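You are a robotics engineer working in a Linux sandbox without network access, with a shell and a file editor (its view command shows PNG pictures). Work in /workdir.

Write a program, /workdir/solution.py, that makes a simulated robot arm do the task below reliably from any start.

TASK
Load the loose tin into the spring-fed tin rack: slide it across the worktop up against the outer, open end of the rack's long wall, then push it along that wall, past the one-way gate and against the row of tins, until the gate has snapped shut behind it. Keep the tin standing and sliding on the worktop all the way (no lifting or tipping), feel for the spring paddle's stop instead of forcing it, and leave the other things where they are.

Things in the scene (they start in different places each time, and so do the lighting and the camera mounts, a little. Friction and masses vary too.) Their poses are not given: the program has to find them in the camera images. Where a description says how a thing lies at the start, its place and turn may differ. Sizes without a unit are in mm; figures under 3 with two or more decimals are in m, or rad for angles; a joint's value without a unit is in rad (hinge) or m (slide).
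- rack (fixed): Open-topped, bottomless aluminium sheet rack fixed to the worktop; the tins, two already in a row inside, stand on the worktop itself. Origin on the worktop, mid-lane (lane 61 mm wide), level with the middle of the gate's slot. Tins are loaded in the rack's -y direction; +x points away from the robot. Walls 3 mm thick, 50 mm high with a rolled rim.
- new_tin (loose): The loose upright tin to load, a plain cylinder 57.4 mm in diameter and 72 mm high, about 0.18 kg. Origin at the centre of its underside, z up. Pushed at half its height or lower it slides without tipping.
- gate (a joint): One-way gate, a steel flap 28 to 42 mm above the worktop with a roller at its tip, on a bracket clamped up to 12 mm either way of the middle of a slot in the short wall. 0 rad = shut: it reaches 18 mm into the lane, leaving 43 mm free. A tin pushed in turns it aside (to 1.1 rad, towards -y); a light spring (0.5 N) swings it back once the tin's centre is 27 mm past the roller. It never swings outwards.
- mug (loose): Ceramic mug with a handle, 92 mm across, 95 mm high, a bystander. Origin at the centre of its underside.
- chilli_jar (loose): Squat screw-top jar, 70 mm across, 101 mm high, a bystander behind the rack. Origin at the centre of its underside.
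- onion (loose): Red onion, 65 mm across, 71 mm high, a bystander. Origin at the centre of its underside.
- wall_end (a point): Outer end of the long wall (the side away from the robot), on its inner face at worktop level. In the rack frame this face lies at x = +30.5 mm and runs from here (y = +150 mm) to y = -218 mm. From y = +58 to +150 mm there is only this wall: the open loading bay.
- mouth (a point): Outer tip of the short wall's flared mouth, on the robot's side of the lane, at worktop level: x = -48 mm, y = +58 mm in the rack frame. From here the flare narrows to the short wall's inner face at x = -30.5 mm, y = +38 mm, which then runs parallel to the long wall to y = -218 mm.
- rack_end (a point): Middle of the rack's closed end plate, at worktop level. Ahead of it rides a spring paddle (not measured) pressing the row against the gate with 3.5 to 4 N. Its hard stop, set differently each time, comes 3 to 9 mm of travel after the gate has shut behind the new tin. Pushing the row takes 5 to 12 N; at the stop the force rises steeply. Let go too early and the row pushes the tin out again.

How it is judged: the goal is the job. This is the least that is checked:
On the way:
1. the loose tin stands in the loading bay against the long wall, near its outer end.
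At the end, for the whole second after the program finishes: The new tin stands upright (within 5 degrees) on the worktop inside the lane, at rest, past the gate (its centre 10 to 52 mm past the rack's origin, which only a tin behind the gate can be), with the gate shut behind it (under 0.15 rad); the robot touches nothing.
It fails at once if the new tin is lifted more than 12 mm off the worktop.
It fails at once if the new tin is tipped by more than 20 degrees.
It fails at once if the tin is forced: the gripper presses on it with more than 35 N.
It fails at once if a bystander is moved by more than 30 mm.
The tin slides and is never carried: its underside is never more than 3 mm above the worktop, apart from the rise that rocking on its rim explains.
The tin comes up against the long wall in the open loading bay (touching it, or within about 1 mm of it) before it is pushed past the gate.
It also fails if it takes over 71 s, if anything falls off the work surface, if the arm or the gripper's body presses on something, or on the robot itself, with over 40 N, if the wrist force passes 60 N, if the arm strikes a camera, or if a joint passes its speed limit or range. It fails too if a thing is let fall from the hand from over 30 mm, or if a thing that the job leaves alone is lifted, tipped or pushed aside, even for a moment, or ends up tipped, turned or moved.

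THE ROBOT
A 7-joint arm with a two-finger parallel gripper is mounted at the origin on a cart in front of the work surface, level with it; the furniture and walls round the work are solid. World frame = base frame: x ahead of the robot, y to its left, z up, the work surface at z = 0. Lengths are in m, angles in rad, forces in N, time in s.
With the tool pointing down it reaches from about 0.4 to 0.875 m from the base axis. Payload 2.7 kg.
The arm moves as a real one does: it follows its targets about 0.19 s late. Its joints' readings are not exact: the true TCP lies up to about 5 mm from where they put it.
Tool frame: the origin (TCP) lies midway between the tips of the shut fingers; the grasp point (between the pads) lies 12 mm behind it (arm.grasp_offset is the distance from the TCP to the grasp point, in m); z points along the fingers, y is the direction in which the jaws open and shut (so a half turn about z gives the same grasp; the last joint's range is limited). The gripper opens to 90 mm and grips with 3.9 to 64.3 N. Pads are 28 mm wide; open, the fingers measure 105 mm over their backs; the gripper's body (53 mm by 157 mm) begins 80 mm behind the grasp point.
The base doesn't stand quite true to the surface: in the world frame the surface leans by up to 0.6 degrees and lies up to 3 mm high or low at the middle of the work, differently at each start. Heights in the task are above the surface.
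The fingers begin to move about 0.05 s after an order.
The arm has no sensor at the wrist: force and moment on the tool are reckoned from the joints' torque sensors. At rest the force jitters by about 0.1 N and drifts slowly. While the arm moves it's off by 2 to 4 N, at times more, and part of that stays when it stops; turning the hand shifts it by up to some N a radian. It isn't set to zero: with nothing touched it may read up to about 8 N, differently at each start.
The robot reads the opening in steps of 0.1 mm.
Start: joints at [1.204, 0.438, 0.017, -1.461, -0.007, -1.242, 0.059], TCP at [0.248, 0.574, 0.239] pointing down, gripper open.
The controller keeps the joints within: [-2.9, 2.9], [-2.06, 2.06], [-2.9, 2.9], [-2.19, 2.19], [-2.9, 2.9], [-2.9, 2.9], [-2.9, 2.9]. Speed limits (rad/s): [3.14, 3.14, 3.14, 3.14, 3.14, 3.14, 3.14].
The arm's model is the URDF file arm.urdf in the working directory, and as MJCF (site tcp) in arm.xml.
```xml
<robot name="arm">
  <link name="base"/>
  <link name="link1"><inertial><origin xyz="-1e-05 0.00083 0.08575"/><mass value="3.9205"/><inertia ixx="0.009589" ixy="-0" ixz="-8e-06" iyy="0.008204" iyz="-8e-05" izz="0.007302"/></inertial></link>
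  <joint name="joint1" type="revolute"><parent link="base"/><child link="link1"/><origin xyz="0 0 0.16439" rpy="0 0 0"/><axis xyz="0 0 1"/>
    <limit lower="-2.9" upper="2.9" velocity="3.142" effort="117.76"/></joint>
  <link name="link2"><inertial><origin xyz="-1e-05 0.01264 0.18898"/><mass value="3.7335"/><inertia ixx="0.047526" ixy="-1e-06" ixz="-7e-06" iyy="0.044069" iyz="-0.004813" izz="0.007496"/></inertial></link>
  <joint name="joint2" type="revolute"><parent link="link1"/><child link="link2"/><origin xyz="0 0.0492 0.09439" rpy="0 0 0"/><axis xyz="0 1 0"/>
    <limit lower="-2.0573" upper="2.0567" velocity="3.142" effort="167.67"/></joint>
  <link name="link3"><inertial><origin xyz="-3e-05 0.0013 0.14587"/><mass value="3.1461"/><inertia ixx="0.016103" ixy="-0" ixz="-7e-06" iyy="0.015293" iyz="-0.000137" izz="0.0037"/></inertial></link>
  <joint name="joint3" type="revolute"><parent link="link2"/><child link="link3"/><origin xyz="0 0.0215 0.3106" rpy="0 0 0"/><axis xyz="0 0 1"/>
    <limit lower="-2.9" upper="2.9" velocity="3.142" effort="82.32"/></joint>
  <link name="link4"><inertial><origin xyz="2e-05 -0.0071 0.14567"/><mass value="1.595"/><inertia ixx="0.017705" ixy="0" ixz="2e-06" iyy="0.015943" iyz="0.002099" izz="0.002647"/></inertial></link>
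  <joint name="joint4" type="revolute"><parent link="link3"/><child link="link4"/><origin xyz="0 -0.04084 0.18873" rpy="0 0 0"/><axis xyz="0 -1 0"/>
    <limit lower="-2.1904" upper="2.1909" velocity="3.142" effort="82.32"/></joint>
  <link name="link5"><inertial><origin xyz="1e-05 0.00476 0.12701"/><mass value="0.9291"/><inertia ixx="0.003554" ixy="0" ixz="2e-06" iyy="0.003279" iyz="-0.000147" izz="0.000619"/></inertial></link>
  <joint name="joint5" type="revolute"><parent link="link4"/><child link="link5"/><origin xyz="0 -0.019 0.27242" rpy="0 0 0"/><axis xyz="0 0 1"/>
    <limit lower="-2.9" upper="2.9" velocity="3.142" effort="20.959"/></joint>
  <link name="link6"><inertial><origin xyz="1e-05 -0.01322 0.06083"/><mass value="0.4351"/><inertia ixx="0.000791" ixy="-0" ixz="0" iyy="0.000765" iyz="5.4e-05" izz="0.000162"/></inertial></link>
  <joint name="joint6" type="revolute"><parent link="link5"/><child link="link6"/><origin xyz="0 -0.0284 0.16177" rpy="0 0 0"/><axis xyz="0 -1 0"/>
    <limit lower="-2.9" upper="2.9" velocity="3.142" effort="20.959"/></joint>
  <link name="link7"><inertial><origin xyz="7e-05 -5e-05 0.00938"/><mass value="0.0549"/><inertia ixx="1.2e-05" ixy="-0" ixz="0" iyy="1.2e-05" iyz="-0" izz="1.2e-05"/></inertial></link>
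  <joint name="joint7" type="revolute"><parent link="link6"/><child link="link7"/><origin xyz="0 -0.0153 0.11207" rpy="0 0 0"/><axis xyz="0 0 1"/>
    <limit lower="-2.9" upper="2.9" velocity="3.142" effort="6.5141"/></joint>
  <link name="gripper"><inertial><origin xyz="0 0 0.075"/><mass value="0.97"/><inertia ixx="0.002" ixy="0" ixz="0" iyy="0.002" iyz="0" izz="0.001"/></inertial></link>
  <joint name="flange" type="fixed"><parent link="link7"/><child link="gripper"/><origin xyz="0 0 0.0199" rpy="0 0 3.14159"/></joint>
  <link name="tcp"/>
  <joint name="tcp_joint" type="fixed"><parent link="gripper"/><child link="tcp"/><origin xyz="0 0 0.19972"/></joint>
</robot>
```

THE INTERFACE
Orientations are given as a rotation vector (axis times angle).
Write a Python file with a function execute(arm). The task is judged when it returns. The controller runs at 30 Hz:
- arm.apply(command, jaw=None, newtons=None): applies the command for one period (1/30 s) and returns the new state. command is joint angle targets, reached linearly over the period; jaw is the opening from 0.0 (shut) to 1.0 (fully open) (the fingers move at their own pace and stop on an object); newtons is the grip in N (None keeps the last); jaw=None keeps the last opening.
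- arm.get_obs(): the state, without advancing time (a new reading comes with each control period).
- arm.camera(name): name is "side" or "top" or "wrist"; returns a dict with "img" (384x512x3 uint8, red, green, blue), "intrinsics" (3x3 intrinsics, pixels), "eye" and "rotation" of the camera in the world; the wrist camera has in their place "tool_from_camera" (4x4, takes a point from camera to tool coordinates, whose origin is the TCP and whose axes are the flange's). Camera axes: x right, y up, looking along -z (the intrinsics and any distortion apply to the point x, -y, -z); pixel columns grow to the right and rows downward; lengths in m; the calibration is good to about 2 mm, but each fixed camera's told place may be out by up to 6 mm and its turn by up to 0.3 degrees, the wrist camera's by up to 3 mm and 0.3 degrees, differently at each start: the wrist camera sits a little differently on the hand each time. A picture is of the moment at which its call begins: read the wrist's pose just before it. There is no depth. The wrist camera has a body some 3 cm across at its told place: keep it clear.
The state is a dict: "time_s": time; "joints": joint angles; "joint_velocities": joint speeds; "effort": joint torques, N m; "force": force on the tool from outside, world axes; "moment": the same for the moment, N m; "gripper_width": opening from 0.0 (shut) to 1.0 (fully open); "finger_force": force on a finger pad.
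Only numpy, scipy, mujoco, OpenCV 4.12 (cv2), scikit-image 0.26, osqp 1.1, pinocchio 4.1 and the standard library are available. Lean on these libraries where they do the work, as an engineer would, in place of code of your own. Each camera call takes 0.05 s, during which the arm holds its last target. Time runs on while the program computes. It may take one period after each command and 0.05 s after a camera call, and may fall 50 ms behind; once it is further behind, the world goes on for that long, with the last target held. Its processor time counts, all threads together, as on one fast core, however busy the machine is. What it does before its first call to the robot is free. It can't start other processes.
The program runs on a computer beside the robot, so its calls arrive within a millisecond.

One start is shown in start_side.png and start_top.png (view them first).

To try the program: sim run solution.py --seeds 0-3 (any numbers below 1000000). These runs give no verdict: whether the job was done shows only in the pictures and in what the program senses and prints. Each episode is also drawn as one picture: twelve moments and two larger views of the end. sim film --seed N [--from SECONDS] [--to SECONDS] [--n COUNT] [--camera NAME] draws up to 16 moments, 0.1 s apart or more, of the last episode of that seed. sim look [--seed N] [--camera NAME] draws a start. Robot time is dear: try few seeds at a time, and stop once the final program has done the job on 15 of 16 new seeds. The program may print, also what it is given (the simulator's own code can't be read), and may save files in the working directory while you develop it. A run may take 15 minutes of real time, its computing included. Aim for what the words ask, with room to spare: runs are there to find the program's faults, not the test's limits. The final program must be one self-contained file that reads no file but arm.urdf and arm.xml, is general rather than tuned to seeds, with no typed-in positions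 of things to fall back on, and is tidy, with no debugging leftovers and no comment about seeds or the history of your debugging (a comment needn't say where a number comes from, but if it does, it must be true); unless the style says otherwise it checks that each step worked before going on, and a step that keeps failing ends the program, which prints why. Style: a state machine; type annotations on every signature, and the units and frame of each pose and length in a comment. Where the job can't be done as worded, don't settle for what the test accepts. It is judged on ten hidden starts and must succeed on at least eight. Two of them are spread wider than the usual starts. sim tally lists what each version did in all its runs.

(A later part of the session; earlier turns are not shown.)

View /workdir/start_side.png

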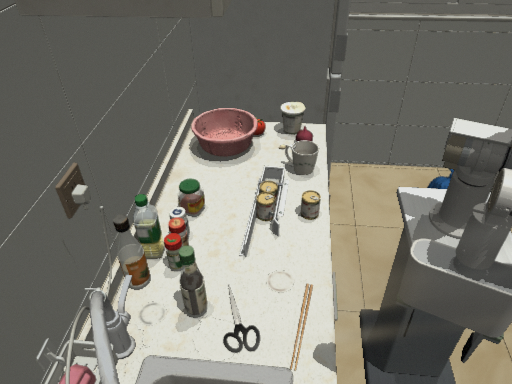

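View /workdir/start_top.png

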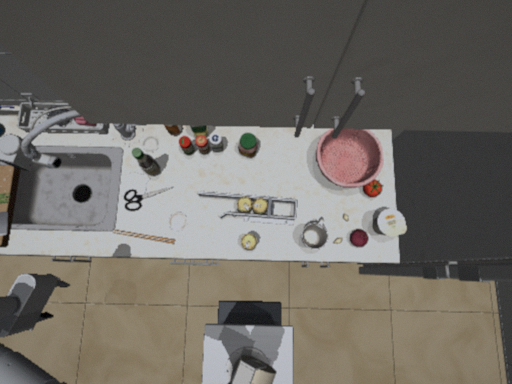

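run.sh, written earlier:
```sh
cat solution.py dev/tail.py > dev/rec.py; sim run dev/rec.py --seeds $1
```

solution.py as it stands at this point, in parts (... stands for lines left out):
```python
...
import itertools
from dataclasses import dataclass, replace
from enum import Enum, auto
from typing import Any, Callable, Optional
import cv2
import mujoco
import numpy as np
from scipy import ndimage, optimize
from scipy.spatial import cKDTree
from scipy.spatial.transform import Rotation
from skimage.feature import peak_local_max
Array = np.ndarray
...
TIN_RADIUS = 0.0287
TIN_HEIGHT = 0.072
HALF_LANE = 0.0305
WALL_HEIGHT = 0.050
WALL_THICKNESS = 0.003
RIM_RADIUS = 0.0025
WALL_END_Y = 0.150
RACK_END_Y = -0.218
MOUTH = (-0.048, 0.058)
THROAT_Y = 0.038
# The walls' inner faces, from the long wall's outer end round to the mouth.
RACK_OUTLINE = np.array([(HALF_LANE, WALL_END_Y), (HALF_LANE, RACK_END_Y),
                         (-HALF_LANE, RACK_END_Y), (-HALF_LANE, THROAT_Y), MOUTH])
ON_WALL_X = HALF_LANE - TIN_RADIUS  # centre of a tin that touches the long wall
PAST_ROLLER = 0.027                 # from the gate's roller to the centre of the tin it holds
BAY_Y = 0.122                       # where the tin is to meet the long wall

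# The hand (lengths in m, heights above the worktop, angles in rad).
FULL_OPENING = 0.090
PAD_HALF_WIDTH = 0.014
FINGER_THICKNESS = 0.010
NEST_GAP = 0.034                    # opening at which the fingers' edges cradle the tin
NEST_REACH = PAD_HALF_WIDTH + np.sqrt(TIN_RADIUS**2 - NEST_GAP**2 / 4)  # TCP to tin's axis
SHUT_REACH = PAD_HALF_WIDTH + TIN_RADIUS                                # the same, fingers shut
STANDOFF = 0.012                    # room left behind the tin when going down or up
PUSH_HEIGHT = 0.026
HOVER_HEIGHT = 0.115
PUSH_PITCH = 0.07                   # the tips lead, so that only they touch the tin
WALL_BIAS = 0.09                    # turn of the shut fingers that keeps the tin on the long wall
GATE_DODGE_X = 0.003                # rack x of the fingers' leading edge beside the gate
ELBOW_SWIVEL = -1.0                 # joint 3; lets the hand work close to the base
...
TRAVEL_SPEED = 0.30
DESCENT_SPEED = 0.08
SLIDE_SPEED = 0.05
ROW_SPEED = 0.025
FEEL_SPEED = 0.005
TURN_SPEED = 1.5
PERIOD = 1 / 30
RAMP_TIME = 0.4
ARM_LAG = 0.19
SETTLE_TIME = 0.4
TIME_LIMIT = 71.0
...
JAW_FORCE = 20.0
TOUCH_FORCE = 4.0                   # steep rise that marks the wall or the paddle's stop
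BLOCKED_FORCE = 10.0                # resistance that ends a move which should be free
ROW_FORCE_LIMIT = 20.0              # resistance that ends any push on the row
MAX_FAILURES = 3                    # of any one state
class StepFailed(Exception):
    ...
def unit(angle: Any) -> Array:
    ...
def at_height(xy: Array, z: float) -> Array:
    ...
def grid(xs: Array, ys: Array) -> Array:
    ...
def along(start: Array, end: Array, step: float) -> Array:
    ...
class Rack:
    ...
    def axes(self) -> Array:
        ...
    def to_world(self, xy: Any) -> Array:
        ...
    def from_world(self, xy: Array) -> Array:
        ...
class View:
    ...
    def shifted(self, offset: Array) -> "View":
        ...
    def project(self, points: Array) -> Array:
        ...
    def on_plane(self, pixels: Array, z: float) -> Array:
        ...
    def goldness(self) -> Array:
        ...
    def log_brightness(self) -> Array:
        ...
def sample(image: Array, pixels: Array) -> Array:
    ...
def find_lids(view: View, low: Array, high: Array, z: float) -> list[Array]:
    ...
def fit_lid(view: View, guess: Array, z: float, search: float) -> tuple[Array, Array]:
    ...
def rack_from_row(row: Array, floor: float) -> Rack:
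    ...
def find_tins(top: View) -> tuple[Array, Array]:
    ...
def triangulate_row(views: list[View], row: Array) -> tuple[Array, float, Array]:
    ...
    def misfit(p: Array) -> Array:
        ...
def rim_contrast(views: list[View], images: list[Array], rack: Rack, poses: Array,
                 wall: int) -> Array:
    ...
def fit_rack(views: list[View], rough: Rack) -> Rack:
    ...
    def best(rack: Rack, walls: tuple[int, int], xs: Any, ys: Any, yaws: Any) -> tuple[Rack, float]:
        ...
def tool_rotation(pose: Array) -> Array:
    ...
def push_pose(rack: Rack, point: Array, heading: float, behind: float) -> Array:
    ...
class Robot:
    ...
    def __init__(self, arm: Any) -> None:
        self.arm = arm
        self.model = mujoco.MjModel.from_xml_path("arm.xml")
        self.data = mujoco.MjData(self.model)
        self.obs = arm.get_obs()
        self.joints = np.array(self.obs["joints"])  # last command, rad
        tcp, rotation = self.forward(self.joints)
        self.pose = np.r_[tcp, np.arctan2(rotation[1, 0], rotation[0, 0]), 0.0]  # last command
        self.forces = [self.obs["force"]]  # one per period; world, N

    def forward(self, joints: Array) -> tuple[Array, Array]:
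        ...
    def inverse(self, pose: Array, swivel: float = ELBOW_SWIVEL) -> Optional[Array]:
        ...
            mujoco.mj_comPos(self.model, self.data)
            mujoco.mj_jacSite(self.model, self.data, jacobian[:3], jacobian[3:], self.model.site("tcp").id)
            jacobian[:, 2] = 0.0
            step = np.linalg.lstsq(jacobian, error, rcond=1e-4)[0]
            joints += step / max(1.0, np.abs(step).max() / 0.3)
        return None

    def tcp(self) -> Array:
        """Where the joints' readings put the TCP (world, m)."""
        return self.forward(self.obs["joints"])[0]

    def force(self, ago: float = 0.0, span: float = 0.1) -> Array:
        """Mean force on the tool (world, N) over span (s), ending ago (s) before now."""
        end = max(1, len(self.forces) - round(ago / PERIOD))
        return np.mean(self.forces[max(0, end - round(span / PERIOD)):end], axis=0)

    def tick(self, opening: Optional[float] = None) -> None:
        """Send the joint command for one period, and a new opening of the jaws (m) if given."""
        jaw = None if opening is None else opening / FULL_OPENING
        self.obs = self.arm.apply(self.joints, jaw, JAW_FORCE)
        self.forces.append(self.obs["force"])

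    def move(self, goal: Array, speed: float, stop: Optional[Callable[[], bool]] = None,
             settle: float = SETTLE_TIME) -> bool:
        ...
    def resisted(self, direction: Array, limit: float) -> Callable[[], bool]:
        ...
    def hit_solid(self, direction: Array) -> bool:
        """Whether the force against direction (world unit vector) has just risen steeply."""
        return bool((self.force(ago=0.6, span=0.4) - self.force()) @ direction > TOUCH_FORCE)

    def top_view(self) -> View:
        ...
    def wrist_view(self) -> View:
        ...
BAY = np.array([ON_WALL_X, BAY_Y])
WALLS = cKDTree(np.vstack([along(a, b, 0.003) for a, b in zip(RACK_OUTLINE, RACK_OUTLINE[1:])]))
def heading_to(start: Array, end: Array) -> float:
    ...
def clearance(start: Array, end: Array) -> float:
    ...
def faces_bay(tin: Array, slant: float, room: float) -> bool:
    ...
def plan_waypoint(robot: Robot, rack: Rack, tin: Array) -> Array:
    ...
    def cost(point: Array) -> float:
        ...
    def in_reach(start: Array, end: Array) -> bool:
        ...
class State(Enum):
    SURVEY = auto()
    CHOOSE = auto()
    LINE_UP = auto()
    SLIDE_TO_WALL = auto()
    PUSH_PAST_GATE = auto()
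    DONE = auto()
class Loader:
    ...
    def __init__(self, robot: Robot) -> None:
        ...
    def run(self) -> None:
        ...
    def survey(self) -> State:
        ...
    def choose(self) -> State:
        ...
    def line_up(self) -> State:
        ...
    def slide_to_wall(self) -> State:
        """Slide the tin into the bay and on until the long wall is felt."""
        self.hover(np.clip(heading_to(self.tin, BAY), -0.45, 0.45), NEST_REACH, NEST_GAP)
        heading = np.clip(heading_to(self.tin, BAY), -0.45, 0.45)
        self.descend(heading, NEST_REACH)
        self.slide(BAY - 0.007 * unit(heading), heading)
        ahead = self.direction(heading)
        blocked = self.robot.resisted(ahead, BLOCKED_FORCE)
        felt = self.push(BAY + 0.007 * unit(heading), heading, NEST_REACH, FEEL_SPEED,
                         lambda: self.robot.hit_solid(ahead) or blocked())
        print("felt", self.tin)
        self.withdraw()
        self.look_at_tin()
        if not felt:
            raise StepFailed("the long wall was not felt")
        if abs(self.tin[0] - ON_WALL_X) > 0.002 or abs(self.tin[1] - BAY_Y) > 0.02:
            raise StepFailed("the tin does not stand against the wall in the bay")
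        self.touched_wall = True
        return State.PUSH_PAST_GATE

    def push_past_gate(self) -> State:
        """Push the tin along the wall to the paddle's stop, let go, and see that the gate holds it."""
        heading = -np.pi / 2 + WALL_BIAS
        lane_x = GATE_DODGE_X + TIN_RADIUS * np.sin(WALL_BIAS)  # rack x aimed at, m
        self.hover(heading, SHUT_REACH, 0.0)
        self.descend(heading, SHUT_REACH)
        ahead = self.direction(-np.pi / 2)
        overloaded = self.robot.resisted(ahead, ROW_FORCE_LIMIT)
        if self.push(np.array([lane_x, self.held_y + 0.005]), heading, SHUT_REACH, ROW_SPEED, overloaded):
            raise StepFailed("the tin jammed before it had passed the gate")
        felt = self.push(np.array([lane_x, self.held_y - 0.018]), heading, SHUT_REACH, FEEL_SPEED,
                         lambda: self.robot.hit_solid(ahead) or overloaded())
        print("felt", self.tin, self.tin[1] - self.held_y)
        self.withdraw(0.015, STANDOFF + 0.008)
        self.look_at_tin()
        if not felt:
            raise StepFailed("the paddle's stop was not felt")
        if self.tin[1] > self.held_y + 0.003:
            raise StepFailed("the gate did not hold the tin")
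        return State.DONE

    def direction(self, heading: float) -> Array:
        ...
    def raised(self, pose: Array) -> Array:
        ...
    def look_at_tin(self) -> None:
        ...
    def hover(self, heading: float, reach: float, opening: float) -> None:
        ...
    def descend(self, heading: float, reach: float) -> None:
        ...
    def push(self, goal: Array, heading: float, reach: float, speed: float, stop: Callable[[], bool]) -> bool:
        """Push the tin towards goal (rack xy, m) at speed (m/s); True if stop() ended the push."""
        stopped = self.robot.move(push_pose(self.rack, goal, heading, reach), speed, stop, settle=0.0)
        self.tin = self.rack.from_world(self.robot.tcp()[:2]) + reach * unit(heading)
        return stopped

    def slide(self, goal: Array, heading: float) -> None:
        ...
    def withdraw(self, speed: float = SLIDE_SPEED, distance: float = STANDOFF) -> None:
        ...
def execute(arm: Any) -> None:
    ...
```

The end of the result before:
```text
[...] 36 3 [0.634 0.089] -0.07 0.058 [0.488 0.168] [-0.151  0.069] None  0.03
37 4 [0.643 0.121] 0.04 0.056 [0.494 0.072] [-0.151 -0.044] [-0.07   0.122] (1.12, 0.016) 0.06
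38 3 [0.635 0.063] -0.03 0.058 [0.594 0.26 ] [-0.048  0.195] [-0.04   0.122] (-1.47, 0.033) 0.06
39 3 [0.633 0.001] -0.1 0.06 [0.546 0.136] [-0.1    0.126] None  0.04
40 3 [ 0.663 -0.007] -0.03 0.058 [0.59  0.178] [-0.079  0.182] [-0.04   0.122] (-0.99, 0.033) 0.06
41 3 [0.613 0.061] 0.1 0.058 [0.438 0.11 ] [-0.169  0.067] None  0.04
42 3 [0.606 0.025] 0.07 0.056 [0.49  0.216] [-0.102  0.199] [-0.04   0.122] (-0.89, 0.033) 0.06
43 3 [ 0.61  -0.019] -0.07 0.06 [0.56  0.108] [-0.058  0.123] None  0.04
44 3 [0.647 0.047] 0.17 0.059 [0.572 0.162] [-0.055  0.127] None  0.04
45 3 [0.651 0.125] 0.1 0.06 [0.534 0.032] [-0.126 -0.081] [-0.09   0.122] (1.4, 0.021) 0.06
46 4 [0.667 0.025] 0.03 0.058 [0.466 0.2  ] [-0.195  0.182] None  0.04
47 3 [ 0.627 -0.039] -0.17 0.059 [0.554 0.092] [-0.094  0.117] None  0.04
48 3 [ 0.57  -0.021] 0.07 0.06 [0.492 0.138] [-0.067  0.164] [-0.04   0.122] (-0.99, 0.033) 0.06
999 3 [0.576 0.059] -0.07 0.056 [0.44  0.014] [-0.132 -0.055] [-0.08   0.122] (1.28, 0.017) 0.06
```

```bash
cd /workdir; bash dev/run.sh 1; python3 -c "import matplotlib; print('mpl')"
```

```text
seed 1: ran (45.18 s, 0.07 s of it while the program computed)
  peaks (forces smoothed over 0.04 s; joint_speed as a share of its limit): {'wrist_N': 11.96, 'joint_speed': 0.66}
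  printed:
      0.0 s  SURVEY
    contrast 0.5389802480737368 0.425023070226113
    Rack(origin=array([0.6401, 0.0594]), yaw=np.float64(0.16432472677375043), floor=-0.001450869834930269) [0.0017 0.0013] [[ 0.0025 -0.028 ]
     [ 0.0024 -0.0856]] [-0.1457  0.0025]
      6.2 s  CHOOSE
      6.2 s  LINE_UP
    tin [-0.1372 -0.0079]
    tin [-0.0707  0.1207]
     15.7 s  CHOOSE
     15.7 s  SLIDE_TO_WALL
    tin [-0.0707  0.121 ]
    felt [0.0012 0.1224]
    tin [-0.0002  0.1219]
     25.6 s  PUSH_PAST_GATE
    tin [-0.0003  0.122 ]
    felt [ 0.0046 -0.0392] -0.01119205275253185
    tin [ 0.0019 -0.0278]
    The tin is loaded.
    key 3811988
seed 1 drawn, picture: /workdir/pics/film_4_1.png
1 run
Traceback (most recent call last):
  File "<string>", line 1, in <module>
    import matplotlib; print('mpl')
    ^^^^^^^^^^^^^^^^^
ModuleNotFoundError: No module named 'matplotlib'
```

View /workdir/pics/film_4_1.png

```bash
cd /workdir; cat > dev/show.py <<'E'
import sys; sys.path.insert(0,'.')
from solution import *
import pickle
np.set_printoptions(precision=4,suppress=True,linewidth=150)
class A:
    def get_obs(s): return dict(joints=np.array([.7,.8,-1,-1.8,.9,-.9,-.7]),force=np.zeros(3),time_s=0.)
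rb=Robot(A())
def load(k):
    L=pickle.load(open(f'data/r_{k}.pkl','rb')); V=[]
    for n,o,c in L['cams']:
        if n!='wrist': continue
        p,R=rb.forward(o['joints']); m=c['tool_from_camera']; V.append(View(c['img'],c['intrinsics'],p+R@m[:3,3],R@m[:3,:3]))
    return L,V,Rack(*L['rack'])
def overlay(v,r,f=1.3):
    im=cv2.resize(v.img,None,fx=f,fy=f,interpolation=cv2.INTER_CUBIC)
    for z,col in ((0,(255,0,0)),(.05,(0,90,255))):
        for a,b in zip(RACK_OUTLINE,RACK_OUTLINE[1:]):
            for p in v.project(at_height(r.to_world(along(a,b,.008)),r.floor+z)):
                if np.abs(p).max()<2000: cv2.circle(im,tuple(np.round(((p+.5)*f-.5)*16).astype(int)),14,col,-1,cv2.LINE_AA,4)
    return im
def plot(L,r,W=1990,H=330):
    im=np.full((H,W,3),255,np.uint8); t=np.array([o['time_s'] for q,o in L['log']]); F=np.array([o['force'] for q,o in L['log']]); F[:,:2]=F[:,:2]@r.axes().T
    X=lambda s:(s-6)/(t[-1]-6)*W; Y=lambda f:H/2-f*H/44
    for f in range(-20,21,5): cv2.line(im,(0,int(Y(f))),(W,int(Y(f))),(220,)*3); cv2.putText(im,str(f),(0,int(Y(f))),0,.4,(0,0,0))
    for s in range(6,int(t[-1]),2): cv2.line(im,(int(X(s)),0),(int(X(s)),H),(220,)*3); cv2.putText(im,str(s),(int(X(s)),H-3),0,.4,(0,0,0))
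    z=np.array([rb.forward(o['joints'])[0][2] for q,o in L['log']])
    for y,c in zip([*F.T,z*50-20],((255,0,0),(0,160,0),(0,0,255),(0,0,0))): cv2.polylines(im,[np.c_[X(t),Y(y)].astype(np.int32)],False,c,1,cv2.LINE_AA)
    return im
if __name__=='__main__':
    L,V,r=load(sys.argv[1]); T=[overlay(v.shifted(L['ce']),r) for v in V]
    while len(T)%3: T.append(T[0]*0)
    cv2.imwrite('m.png',np.vstack([np.hstack(T[i:i+3]) for i in range(0,len(T),3)])[...,::-1])
    cv2.imwrite('m2.png',np.vstack([plot(*load(k)[::2]) for k in sys.argv[1:]])[...,::-1])
E
python3 dev/show.py 3811988
cat > dev/trace.py <<'E'
from show import *
L,V,r=load(sys.argv[1])
for q,o in L['log'][::2]:
    if float(sys.argv[2])<o['time_s']<float(sys.argv[3]):
        print('%.2f'%o['time_s'],np.round(1000*r.from_world(rb.forward(q)[0][:2]),1),np.round(1000*r.from_world(rb.forward(o['joints'])[0][:2]),1),np.round(r.axes()@o['force'][:2],1),round(o['force'][2],1))
E
python3 dev/trace.py 3811988 21.5 24.5; echo; python3 dev/trace.py 3811988 38 43.5
```

View /workdir/m.png

View /workdir/m2.png

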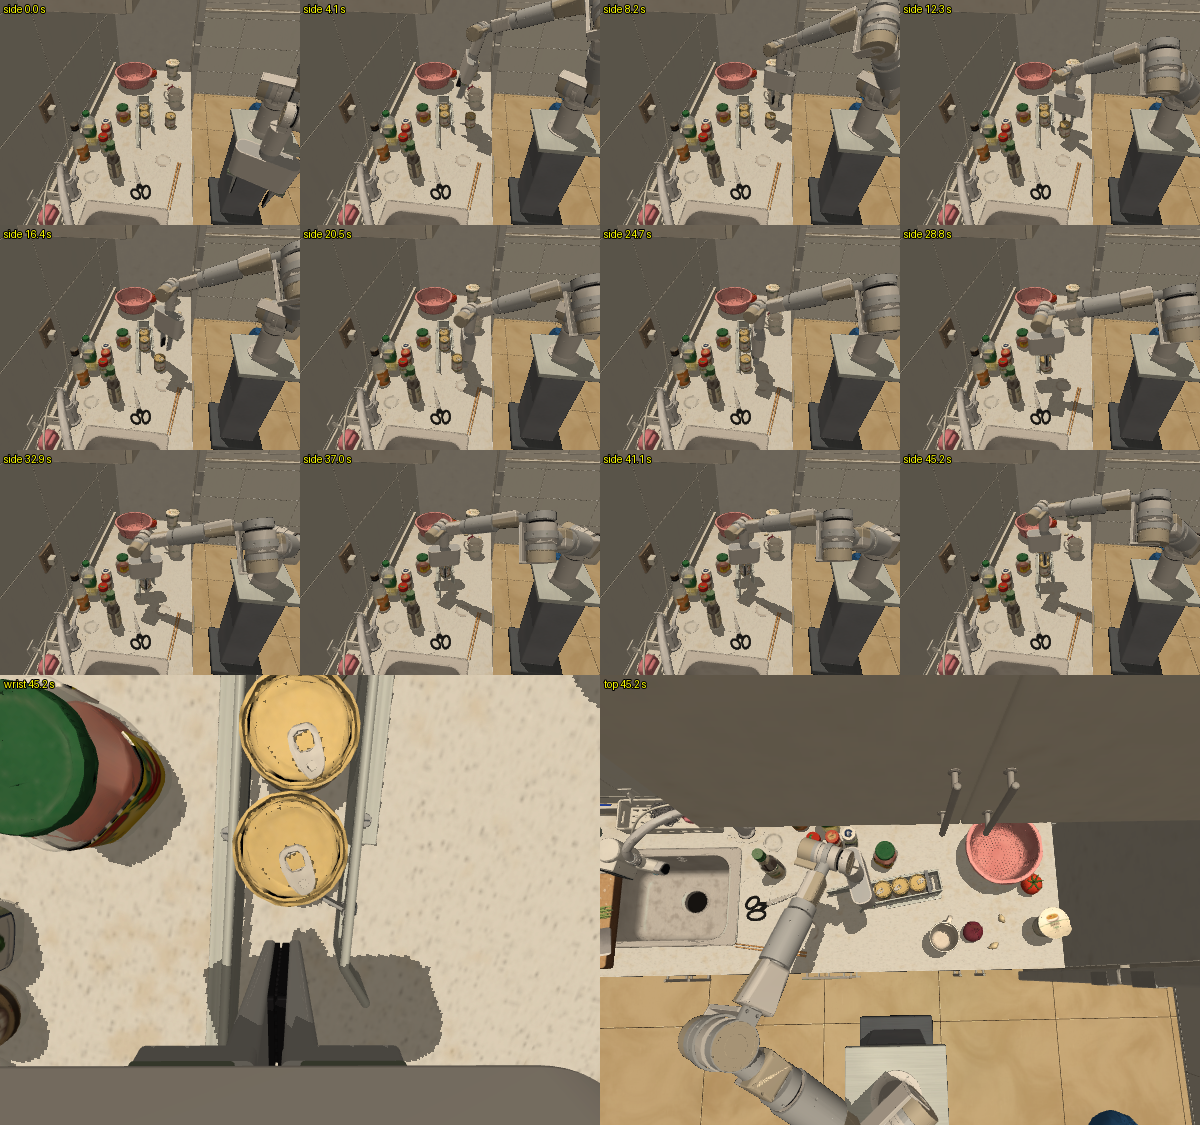

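```text
21.52 [-42.3 121.4] [-45.3 121.6] [-5.2 -1.8] -0.5
21.59 [-42.3 121.4] [-43.9 121.6] [-4.1 -2.4] -0.5
21.66 [-42.3 121.4] [-43.1 121.6] [-5.5 -2.4] -0.5
21.73 [-42.2 121.4] [-42.8 121.6] [-5.9 -2.3] -0.7
21.79 [-42.  121.4] [-42.5 121.6] [-5.  -2.2] -0.7
21.86 [-41.7 121.4] [-42.4 121.7] [-5.5 -1.8] -0.4
21.93 [-41.4 121.4] [-42.2 121.7] [-6.1 -2.2] -0.6
21.99 [-41.1 121.4] [-41.9 121.8] [-6.1 -2.3] -1.4
22.06 [-40.8 121.4] [-41.6 121.8] [-5.7 -2.3] -1.2
22.12 [-40.4 121.4] [-41.3 121.8] [-5.8 -2.5] -1.2
22.19 [-40.1 121.4] [-41.  121.7] [-6.  -2.3] -1.2
22.26 [-39.8 121.4] [-40.6 121.7] [-5.6 -2.7] -1.0
22.32 [-39.4 121.4] [-40.3 121.7] [-5.6 -2.6] -0.9
22.39 [-39.1 121.4] [-40.  121.7] [-5.5 -2.3] -0.4
22.46 [-38.8 121.4] [-39.6 121.7] [-6.  -2.7] -0.9
22.52 [-38.4 121.4] [-39.3 121.7] [-6.  -2.6] -0.1
22.59 [-38.1 121.4] [-39.  121.7] [-6.2 -1.9] 0.1
22.66 [-37.8 121.4] [-38.7 121.7] [-6.2 -1.8] -0.1
22.73 [-37.5 121.4] [-38.3 121.7] [-5.8 -1.6] -0.4
22.79 [-37.1 121.4] [-38.  121.7] [-5.4 -2. ] -0.2
22.86 [-36.8 121.5] [-37.7 121.7] [-5.2 -1.8] 0.1
22.93 [-36.5 121.5] [-37.3 121.7] [-5.  -1.3] 0.1
22.99 [-36.1 121.5] [-37.  121.7] [-5.6 -1.4] 0.2
23.06 [-35.8 121.5] [-36.7 121.7] [-5.9 -0.5] 0.5
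23.12 [-35.5 121.5] [-36.4 121.7] [-6.1 -1. ] 0.4
23.19 [-35.2 121.5] [-36.3 121.7] [-6.6 -0.6] 0.7
23.26 [-34.8 121.5] [-36.2 121.8] [-7.1 -1. ] 1.0
23.32 [-34.5 121.5] [-36.1 121.8] [-8.4 -1.3] 1.6
23.39 [-34.2 121.5] [-36.1 121.8] [-9.4 -1.4] 2.2
23.46 [-33.8 121.5] [-36.  121.8] [-10.6  -1.4] 3.0
23.52 [-34.5 121.5] [-35.9 121.8] [-11.5  -1.1] 3.8
23.59 [-34.8 121.5] [-35.9 121.8] [-11.3  -1.2] 3.7
23.66 [-35.1 121.5] [-35.9 121.8] [-11.3  -1.4] 3.6
23.73 [-35.9 121.5] [-35.9 121.8] [-11.3  -1.2] 3.6
23.79 [-37.6 121.4] [-35.9 121.8] [-11.2  -1.2] 3.7
23.86 [-40.1 121.4] [-35.9 121.8] [-11.3  -1.2] 3.7
23.93 [-42.8 121.4] [-36.  121.8] [-8.7 -0.5] 3.6
23.99 [-45.  121.3] [-36.5 120.9] [-4.9  0.9] 1.0
24.06 [-46.3 121.3] [-38.7 119.6] [-5.1 -2.4] -2.3
24.12 [-46.7 121.3] [-41.9 119.2] [-5.2 -2.7] -1.2
24.19 [-46.8 121.3] [-44.2 119.4] [-5.1 -1.4] 0.3
24.26 [-46.8 121.3] [-45.4 120. ] [-5.8 -1.6] 0.6
24.32 [-46.8 121.3] [-46.  120.7] [-5.5 -1.8] -0.4
24.39 [-46.8 121.3] [-46.2 121.4] [-5.7 -1. ] -1.7
24.46 [-46.8 121.3] [-46.2 121.6] [-5.9 -1.9] -2.0

38.02 [ 1.7 12.4] [ 0.7 14.8] [-5.8 10.6] -1.7
38.09 [ 1.7 12.1] [ 0.7 14.5] [-5.5 10.4] -1.7
38.16 [ 1.7 11.8] [ 0.7 14.1] [-5.5 10.7] -1.5
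38.23 [ 1.7 11.4] [ 0.6 13.8] [-4.9 10.4] -1.8
38.29 [ 1.7 11.1] [ 0.6 13.4] [-4.2  9.8] -1.7
38.36 [ 1.7 10.8] [ 0.6 13.1] [-4.2  9.1] -1.9
38.42 [ 1.7 10.4] [ 0.6 12.7] [-4.2  8.4] -2.1
38.49 [ 1.7 10.1] [ 0.6 12.4] [-4.4  9.2] -1.8
38.56 [1.7 9.8] [ 0.6 12. ] [-4.2  9.6] -1.9
38.62 [1.7 9.4] [ 0.6 11.7] [-4.1  9.6] -1.6
38.69 [1.7 9.1] [ 0.7 11.4] [-4.   9.8] -1.2
38.76 [1.7 8.8] [ 0.6 11. ] [-4.  10.1] -0.9
38.83 [1.7 8.4] [ 0.6 10.7] [-4.  10.3] -0.9
38.89 [1.7 8.1] [ 0.6 10.3] [-4.2  9.9] -1.2
38.96 [1.7 7.8] [ 0.6 10. ] [-3.8  9.7] -0.9
39.02 [1.7 7.4] [0.6 9.6] [-4.3  9.7] -0.6
39.09 [1.7 7.1] [0.6 9.3] [-4.1 10.3] -0.5
39.16 [1.7 6.8] [0.6 8.9] [-4.3 10.7] -0.3
39.23 [1.7 6.4] [0.5 8.6] [-4.4 10.4] -0.5
39.29 [1.7 6.1] [0.5 8.2] [-4.3 10.2] -1.0
39.36 [1.7 5.8] [0.5 7.8] [-4.5 10.1] -1.1
39.42 [1.7 5.4] [0.5 7.5] [-5.2  9.8] -1.0
39.49 [1.7 5.1] [0.5 7.3] [-6.2 11. ] -0.2
39.56 [1.7 4.8] [0.6 7.1] [-5.7 11.2] 0.4
39.62 [1.7 4.4] [0.6 6.9] [-5.2 11.6] 0.6
39.69 [1.7 4.1] [0.7 6.7] [-5.4 11.5] 0.5
39.76 [1.7 3.8] [0.7 6.4] [-5.2 11.8] 0.1
39.83 [1.7 3.4] [0.6 6.1] [-5.5 12. ] -0.3
39.89 [1.7 3.1] [0.6 5.8] [-6.4 12. ] 0.1
39.96 [1.7 2.8] [0.6 5.5] [-6.1 11.7] 0.4
40.02 [1.7 2.4] [0.6 5.1] [-5.7 11.7] -0.0
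40.09 [1.7 2.1] [0.6 4.8] [-5.9 11.1] 0.2
40.16 [1.7 1.8] [0.6 4.5] [-5.9 11.6] 0.7
40.23 [1.7 1.4] [0.5 4.1] [-6.4 12.1] 0.6
40.29 [1.7 1.1] [0.5 3.8] [-6.9 11.9] 0.2
40.36 [1.7 0.8] [0.5 3.6] [-7.3 13.1] 0.6
40.42 [1.7 0.4] [0.6 3.5] [-7.5 14.3] 1.4
40.49 [1.7 0.1] [0.6 3.5] [-7.8 14.8] 2.0
40.56 [ 1.7 -0.2] [0.6 3.4] [-7.7 15.4] 2.7
40.62 [ 1.7 -0.6] [0.7 3.4] [-7.6 16.2] 3.4
40.69 [1.7 0.1] [0.7 3.3] [-7.8 16.9] 4.0
40.76 [1.7 0.4] [0.7 3.3] [-7.8 16.8] 3.9
40.83 [1.7 0.5] [0.7 3.3] [-7.8 16.9] 3.9
40.89 [1.7 0.8] [0.7 3.3] [-7.7 16.9] 3.8
40.96 [1.7 1.3] [0.7 3.3] [-7.7 16.9] 3.9
41.02 [1.6 2.2] [0.7 3.3] [-7.7 16.9] 3.9
41.09 [1.5 3.1] [0.7 3.3] [-7.6 16.9] 3.8
41.16 [1.4 4.1] [0.7 3.4] [-7.7 16.8] 3.9
41.23 [1.3 5.1] [0.7 3.3] [-7.4 16.9] 4.2
41.29 [1.2 6. ] [0.7 3.3] [-7.1 17.2] 4.3
41.36 [1.1 7. ] [0.7 3.4] [-7.1 14. ] 3.0
41.42 [1.1 8. ] [0.7 3.6] [-7.6 11. ] 2.3
41.49 [1.  8.9] [0.9 3.8] [-8.6  9.3] 1.9
41.56 [0.9 9.9] [1.2 4.5] [-7.5  8.6] 1.0
41.62 [ 0.8 10.9] [1.4 5.9] [-7.8  7.3] 0.5
41.69 [ 0.7 11.9] [1.5 7.7] [-8.8  6.9] 0.7
41.76 [ 0.6 12.8] [1.4 9.3] [-7.6  6. ] 1.1
41.83 [ 0.5 13.8] [ 1.4 10.9] [-8.  5.] 0.3
41.89 [ 0.4 14.8] [ 1.2 12. ] [-7.1  3.8] -0.5
41.96 [ 0.4 15.7] [ 0.7 12.6] [-7.   4.2] -0.5
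42.02 [ 0.3 16.7] [ 0.3 13.7] [-7.   7.2] 0.0
42.09 [ 0.2 17.7] [ 0.3 14.8] [-6.2  4.2] -0.6
42.16 [ 0.1 18.6] [ 0.1 15.9] [-6.9  3.7] -0.4
42.23 [ 0.  19.4] [ 0.2 17. ] [-7.6  3.9] -0.4
42.29 [-0. 20.] [ 0.3 18.1] [-7.6  3.8] -0.4
42.36 [-0.  20.3] [ 0.3 19. ] [-7.1  4.2] -0.4
42.42 [-0.1 20.4] [ 0.2 19.7] [-7.2  4.6] -0.4
42.49 [-0.1 20.4] [ 0.3 19.8] [-7.3  4.9] -1.2
42.56 [-0.1 20.4] [ 0.2 19.6] [-7.4  4.6] -1.7
42.62 [-0.1 20.4] [ 0.1 19.5] [-7.3  5.2] -1.5
42.69 [-0.1 20.4] [ 0.1 19.4] [-7.4  4.9] -2.9
42.76 [-0.1 20.4] [ 0.2 18.8] [-8.5  3.7] -3.2
42.83 [-0.1 20.4] [-0.7 18.5] [-8.3  3.3] -3.4
42.89 [-0.1 20.4] [-2.4 18.2] [-8.1  4.1] -3.0
42.96 [-0.1 20.4] [-3.1 18.2] [-6.3  4.6] -1.3
43.02 [-0.1 20.4] [-2.3 18.7] [-8.1  4.4] -1.2
43.09 [-0.1 20.4] [-1.3 19.3] [-7.1  4.9] -1.5
43.16 [-0.1 20.4] [-0.6 19.7] [-6.7  5.5] -1.5
43.23 [-0.1 20.4] [-0.3 19.9] [-8.6  5.7] -2.5
43.29 [-0.1 20.4] [ 0.  20.1] [-7.8  4.7] -1.8
43.36 [-0.1 20.4] [ 0.2 20.2] [-6.8  4.1] -0.9
43.42 [-0.1 20.4] [ 0.4 20.3] [-5.   4.6] -1.0
43.49 [-0.1 20.4] [ 0.3 20.3] [-4.3  3.9] -1.7
```

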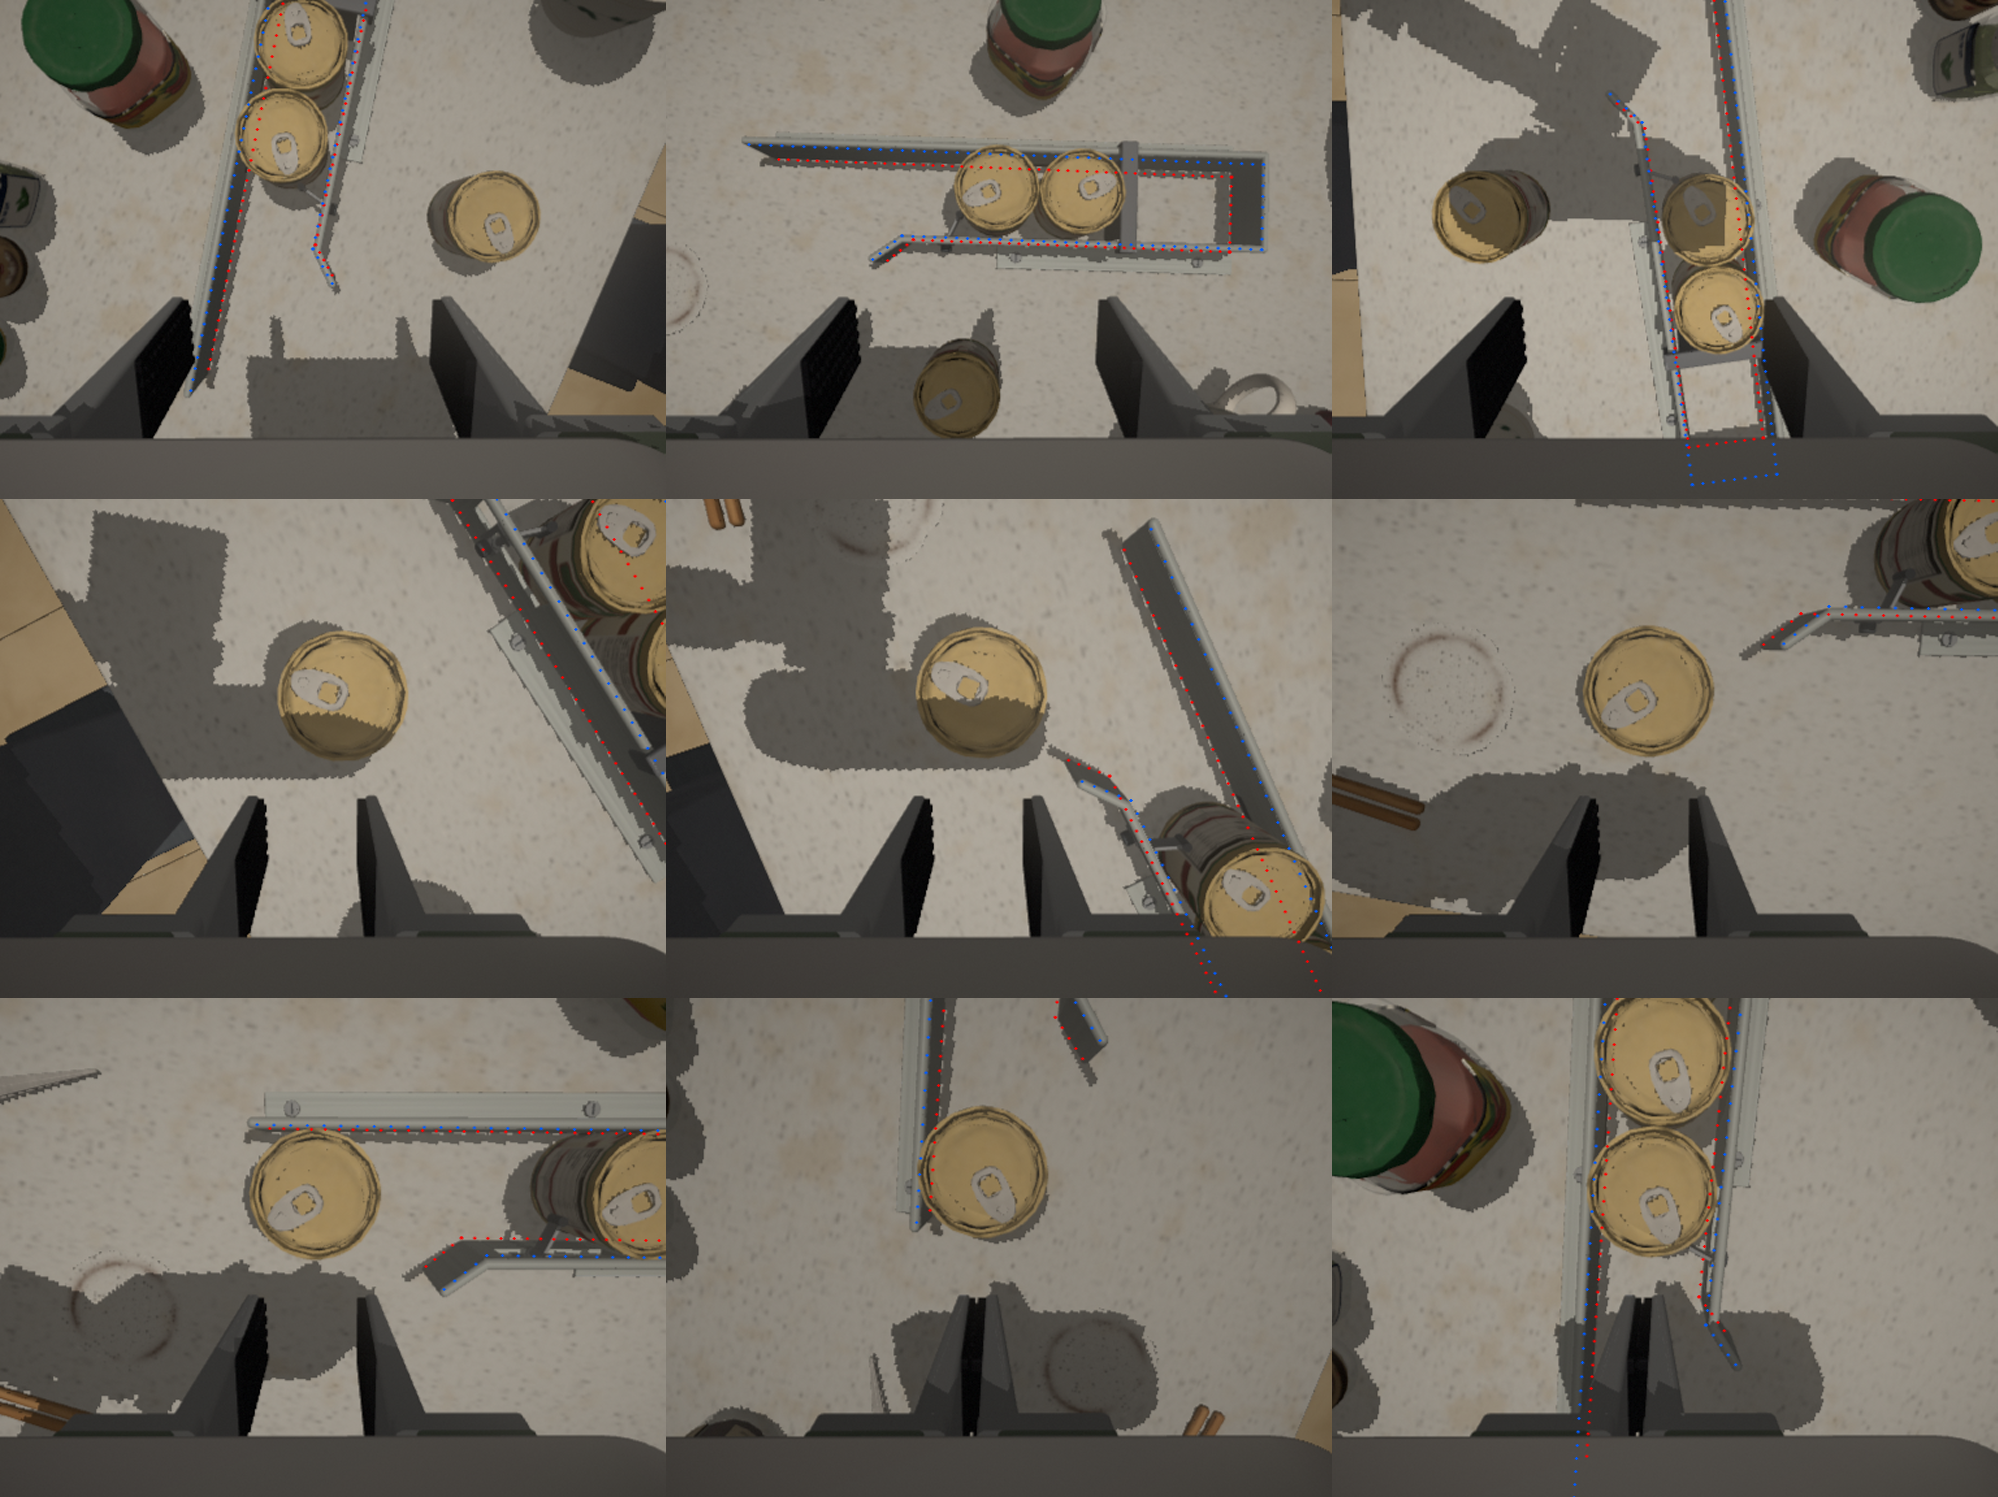

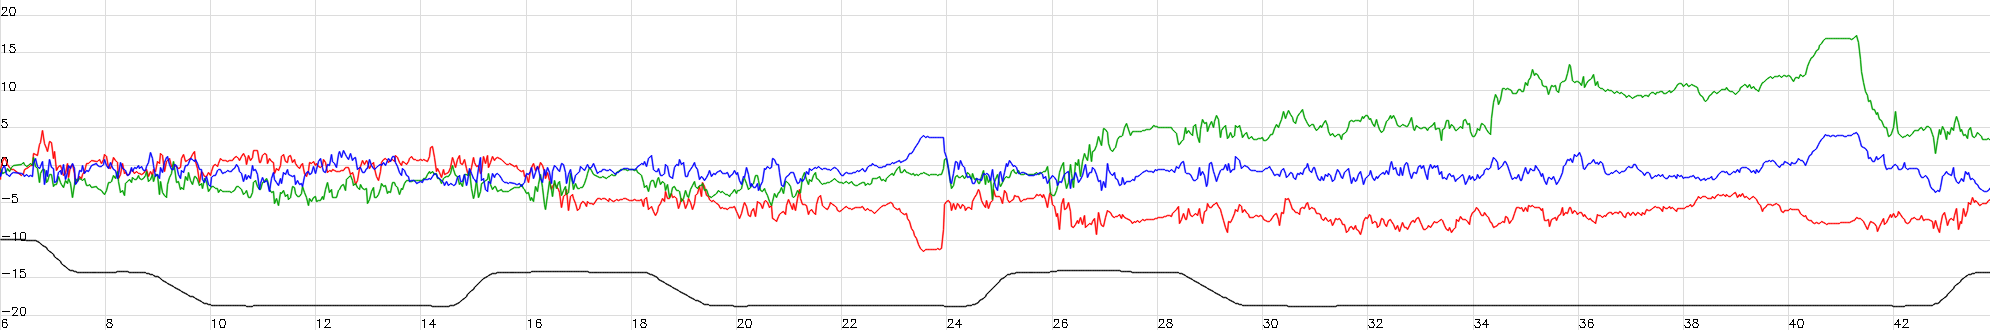

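```bash
cd /workdir; python3 - <<'E'
s=open('solution.py').read()
def R(a,b):
    global s
    assert s.count(a)==1,a
    s=s.replace(a,b)
R('''        self.forces = [self.obs["force"]]  # one per period; world, N
''','''        self.forces = [self.obs["force"]]  # one per period; world, N
        self.track = [tcp]                 # measured TCP, one per period; world, m
''')
R('''    def tcp(self) -> Array:
        """Where the joints' readings put the TCP (world, m)."""
        return self.forward(self.obs["joints"])[0]

''','')
R('''        self.forces.append(self.obs["force"])
''','''        self.forces.append(self.obs["force"])
        self.track.append(self.forward(self.obs["joints"])[0])
''')
R('self.robot.tcp()[:2]','self.robot.track[-1][:2]')
R('''        """Whether the force against direction (world unit vector) has just risen steeply."""
        return bool((self.force(ago=0.6, span=0.4) - self.force()) @ direction > TOUCH_FORCE)
''','''        """Whether, feeling along direction (world unit vector), the hand stalls as the force rises."""
        periods = 8
        speed = (self.track[-1] - self.track[-1 - periods]) @ direction / (periods * PERIOD)
        rise = (self.force(ago=0.7, span=0.4) - self.force()) @ direction
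        return bool(rise > TOUCH_FORCE and speed < FEEL_SPEED / 2)
''')
R('abs(self.tin[0] - ON_WALL_X) > 0.002','abs(self.tin[0] - ON_WALL_X) > 0.006')
R('BAY + 0.007 * unit','BAY + 0.012 * unit')
R('self.held_y - 0.018','self.held_y - 0.025')
R('BAY_Y = 0.122','BAY_Y = 0.120')
open('solution.py','w').write(s)
t=open('dev/tail.py').read()
t=t.replace("    finally:\n","    finally:\n        L['end']=[arm.camera(n) for n in ('top','side')]\n")
open('dev/tail.py','w').write(t)
E
for s in 29 25 38 20; do bash dev/run.sh $s; done
```

```text
seed 29: ran (47.27 s)
  peaks (forces smoothed over 0.04 s; joint_speed as a share of its limit): {'wrist_N': 11.15, 'joint_speed': 0.65}
  printed:
      0.0 s  SURVEY
    contrast 0.5825348570942879 0.4215929520626863
    Rack(origin=array([0.5683, 0.0802]), yaw=np.float64(0.0323891058219629), floor=0.003339873183684206) [-0.0006  0.0019] [[ 0.0035 -0.0331]
     [ 0.0025 -0.0898]] [-0.143  -0.0836]
      6.2 s  CHOOSE
      6.2 s  LINE_UP
    tin [-0.1382 -0.0857]
    tin [-0.0806  0.1198]
     16.8 s  CHOOSE
     16.8 s  SLIDE_TO_WALL
    tin [-0.0801  0.1195]
    felt [0.0055 0.1197]
    tin [0.0045 0.12  ]
     27.9 s  PUSH_PAST_GATE
    tin [0.0037 0.1195]
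    felt [ 0.0058 -0.0428] -0.009749157499887716
    tin [ 0.0035 -0.034 ]
    The tin is loaded.
    key 3696110
seed 29 drawn, picture: /workdir/pics/film_5_29.png
1 run
seed 25: ran (36.47 s)
  peaks (forces smoothed over 0.04 s; joint_speed as a share of its limit): {'wrist_N': 10.76, 'joint_speed': 0.63}
  printed:
      0.0 s  SURVEY
    contrast 0.5633852531512579 0.43520640131706995
    Rack(origin=array([ 0.5979, -0.0393]), yaw=np.float64(-0.08161750603074978), floor=0.0031839838668024597) [0.0018 0.001 ] [[ 0.0023 -0.0315]
     [ 0.003  -0.0881]] [-0.1045  0.1011]
      6.5 s  CHOOSE
      6.5 s  SLIDE_TO_WALL
    tin [-0.0934  0.1038]
    felt [-0.0007  0.1199]
    tin [-0.0016  0.1192]
     16.5 s  PUSH_PAST_GATE
    tin [-0.0023  0.1194]
    felt [ 0.0069 -0.0424] -0.01092703655426927
    tin [ 0.0021 -0.0317]
    The tin is loaded.
    key 3625443
seed 25 drawn, picture: /workdir/pics/film_6_25.png
1 run
seed 38: ran (44.32 s, 0.05 s of it while the program computed)
  peaks (forces smoothed over 0.04 s; joint_speed as a share of its limit): {'wrist_N': 11.43, 'joint_speed': 0.6}
  printed:
      0.0 s  SURVEY
    contrast 0.5903287430604298 0.3711130594213804
    Rack(origin=array([0.6437, 0.0619]), yaw=np.float64(-0.021746864315468465), floor=0.0045020867893502394) [-0.0013  0.0017] [[-0.0009 -0.035 ]
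     [-0.0017 -0.0916]] [-0.0479  0.1931]
      6.3 s  CHOOSE
      6.3 s  LINE_UP
    tin [-0.0472  0.1911]
    tin [-0.0402  0.1214]
     15.5 s  CHOOSE
     15.5 s  SLIDE_TO_WALL
    tin [-0.0394  0.122 ]
    felt [-0.0002  0.1199]
    tin [-0.0013  0.1202]
     24.7 s  PUSH_PAST_GATE
    tin [-0.0021  0.1197]
    felt [ 0.0065 -0.0427] -0.0076522660427850026
    tin [-0.0008 -0.0379]
    The tin is loaded.
    key 3454699
seed 38 drawn, picture: /workdir/pics/film_7_38.png
1 run
seed 20: ran (37.23 s)
  peaks (forces smoothed over 0.04 s; joint_speed as a share of its limit): {'wrist_N': 12.65, 'joint_speed': 0.66}
  printed:
      0.0 s  SURVEY
    contrast 0.566979818046093 0.402040215053906
    Rack(origin=array([ 0.6307, -0.0481]), yaw=np.float64(0.006179723375091465), floor=0.002204422576245175) [-0.0004  0.0006] [[-0.0004 -0.035 ]
     [-0.0014 -0.0923]] [-0.1298  0.1449]
      6.6 s  CHOOSE
      6.6 s  SLIDE_TO_WALL
    tin [-0.1239  0.1488]
    felt [0.0008 0.1207]
    tin [-0.0005  0.1209]
     17.8 s  PUSH_PAST_GATE
    tin [-0.0013  0.1208]
    felt [ 0.0032 -0.044 ] -0.009006930221419872
    tin [-0.0009 -0.0351]
    The tin is loaded.
    key 3689386
seed 20 drawn, picture: /workdir/pics/film_8_20.png
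1 run
```

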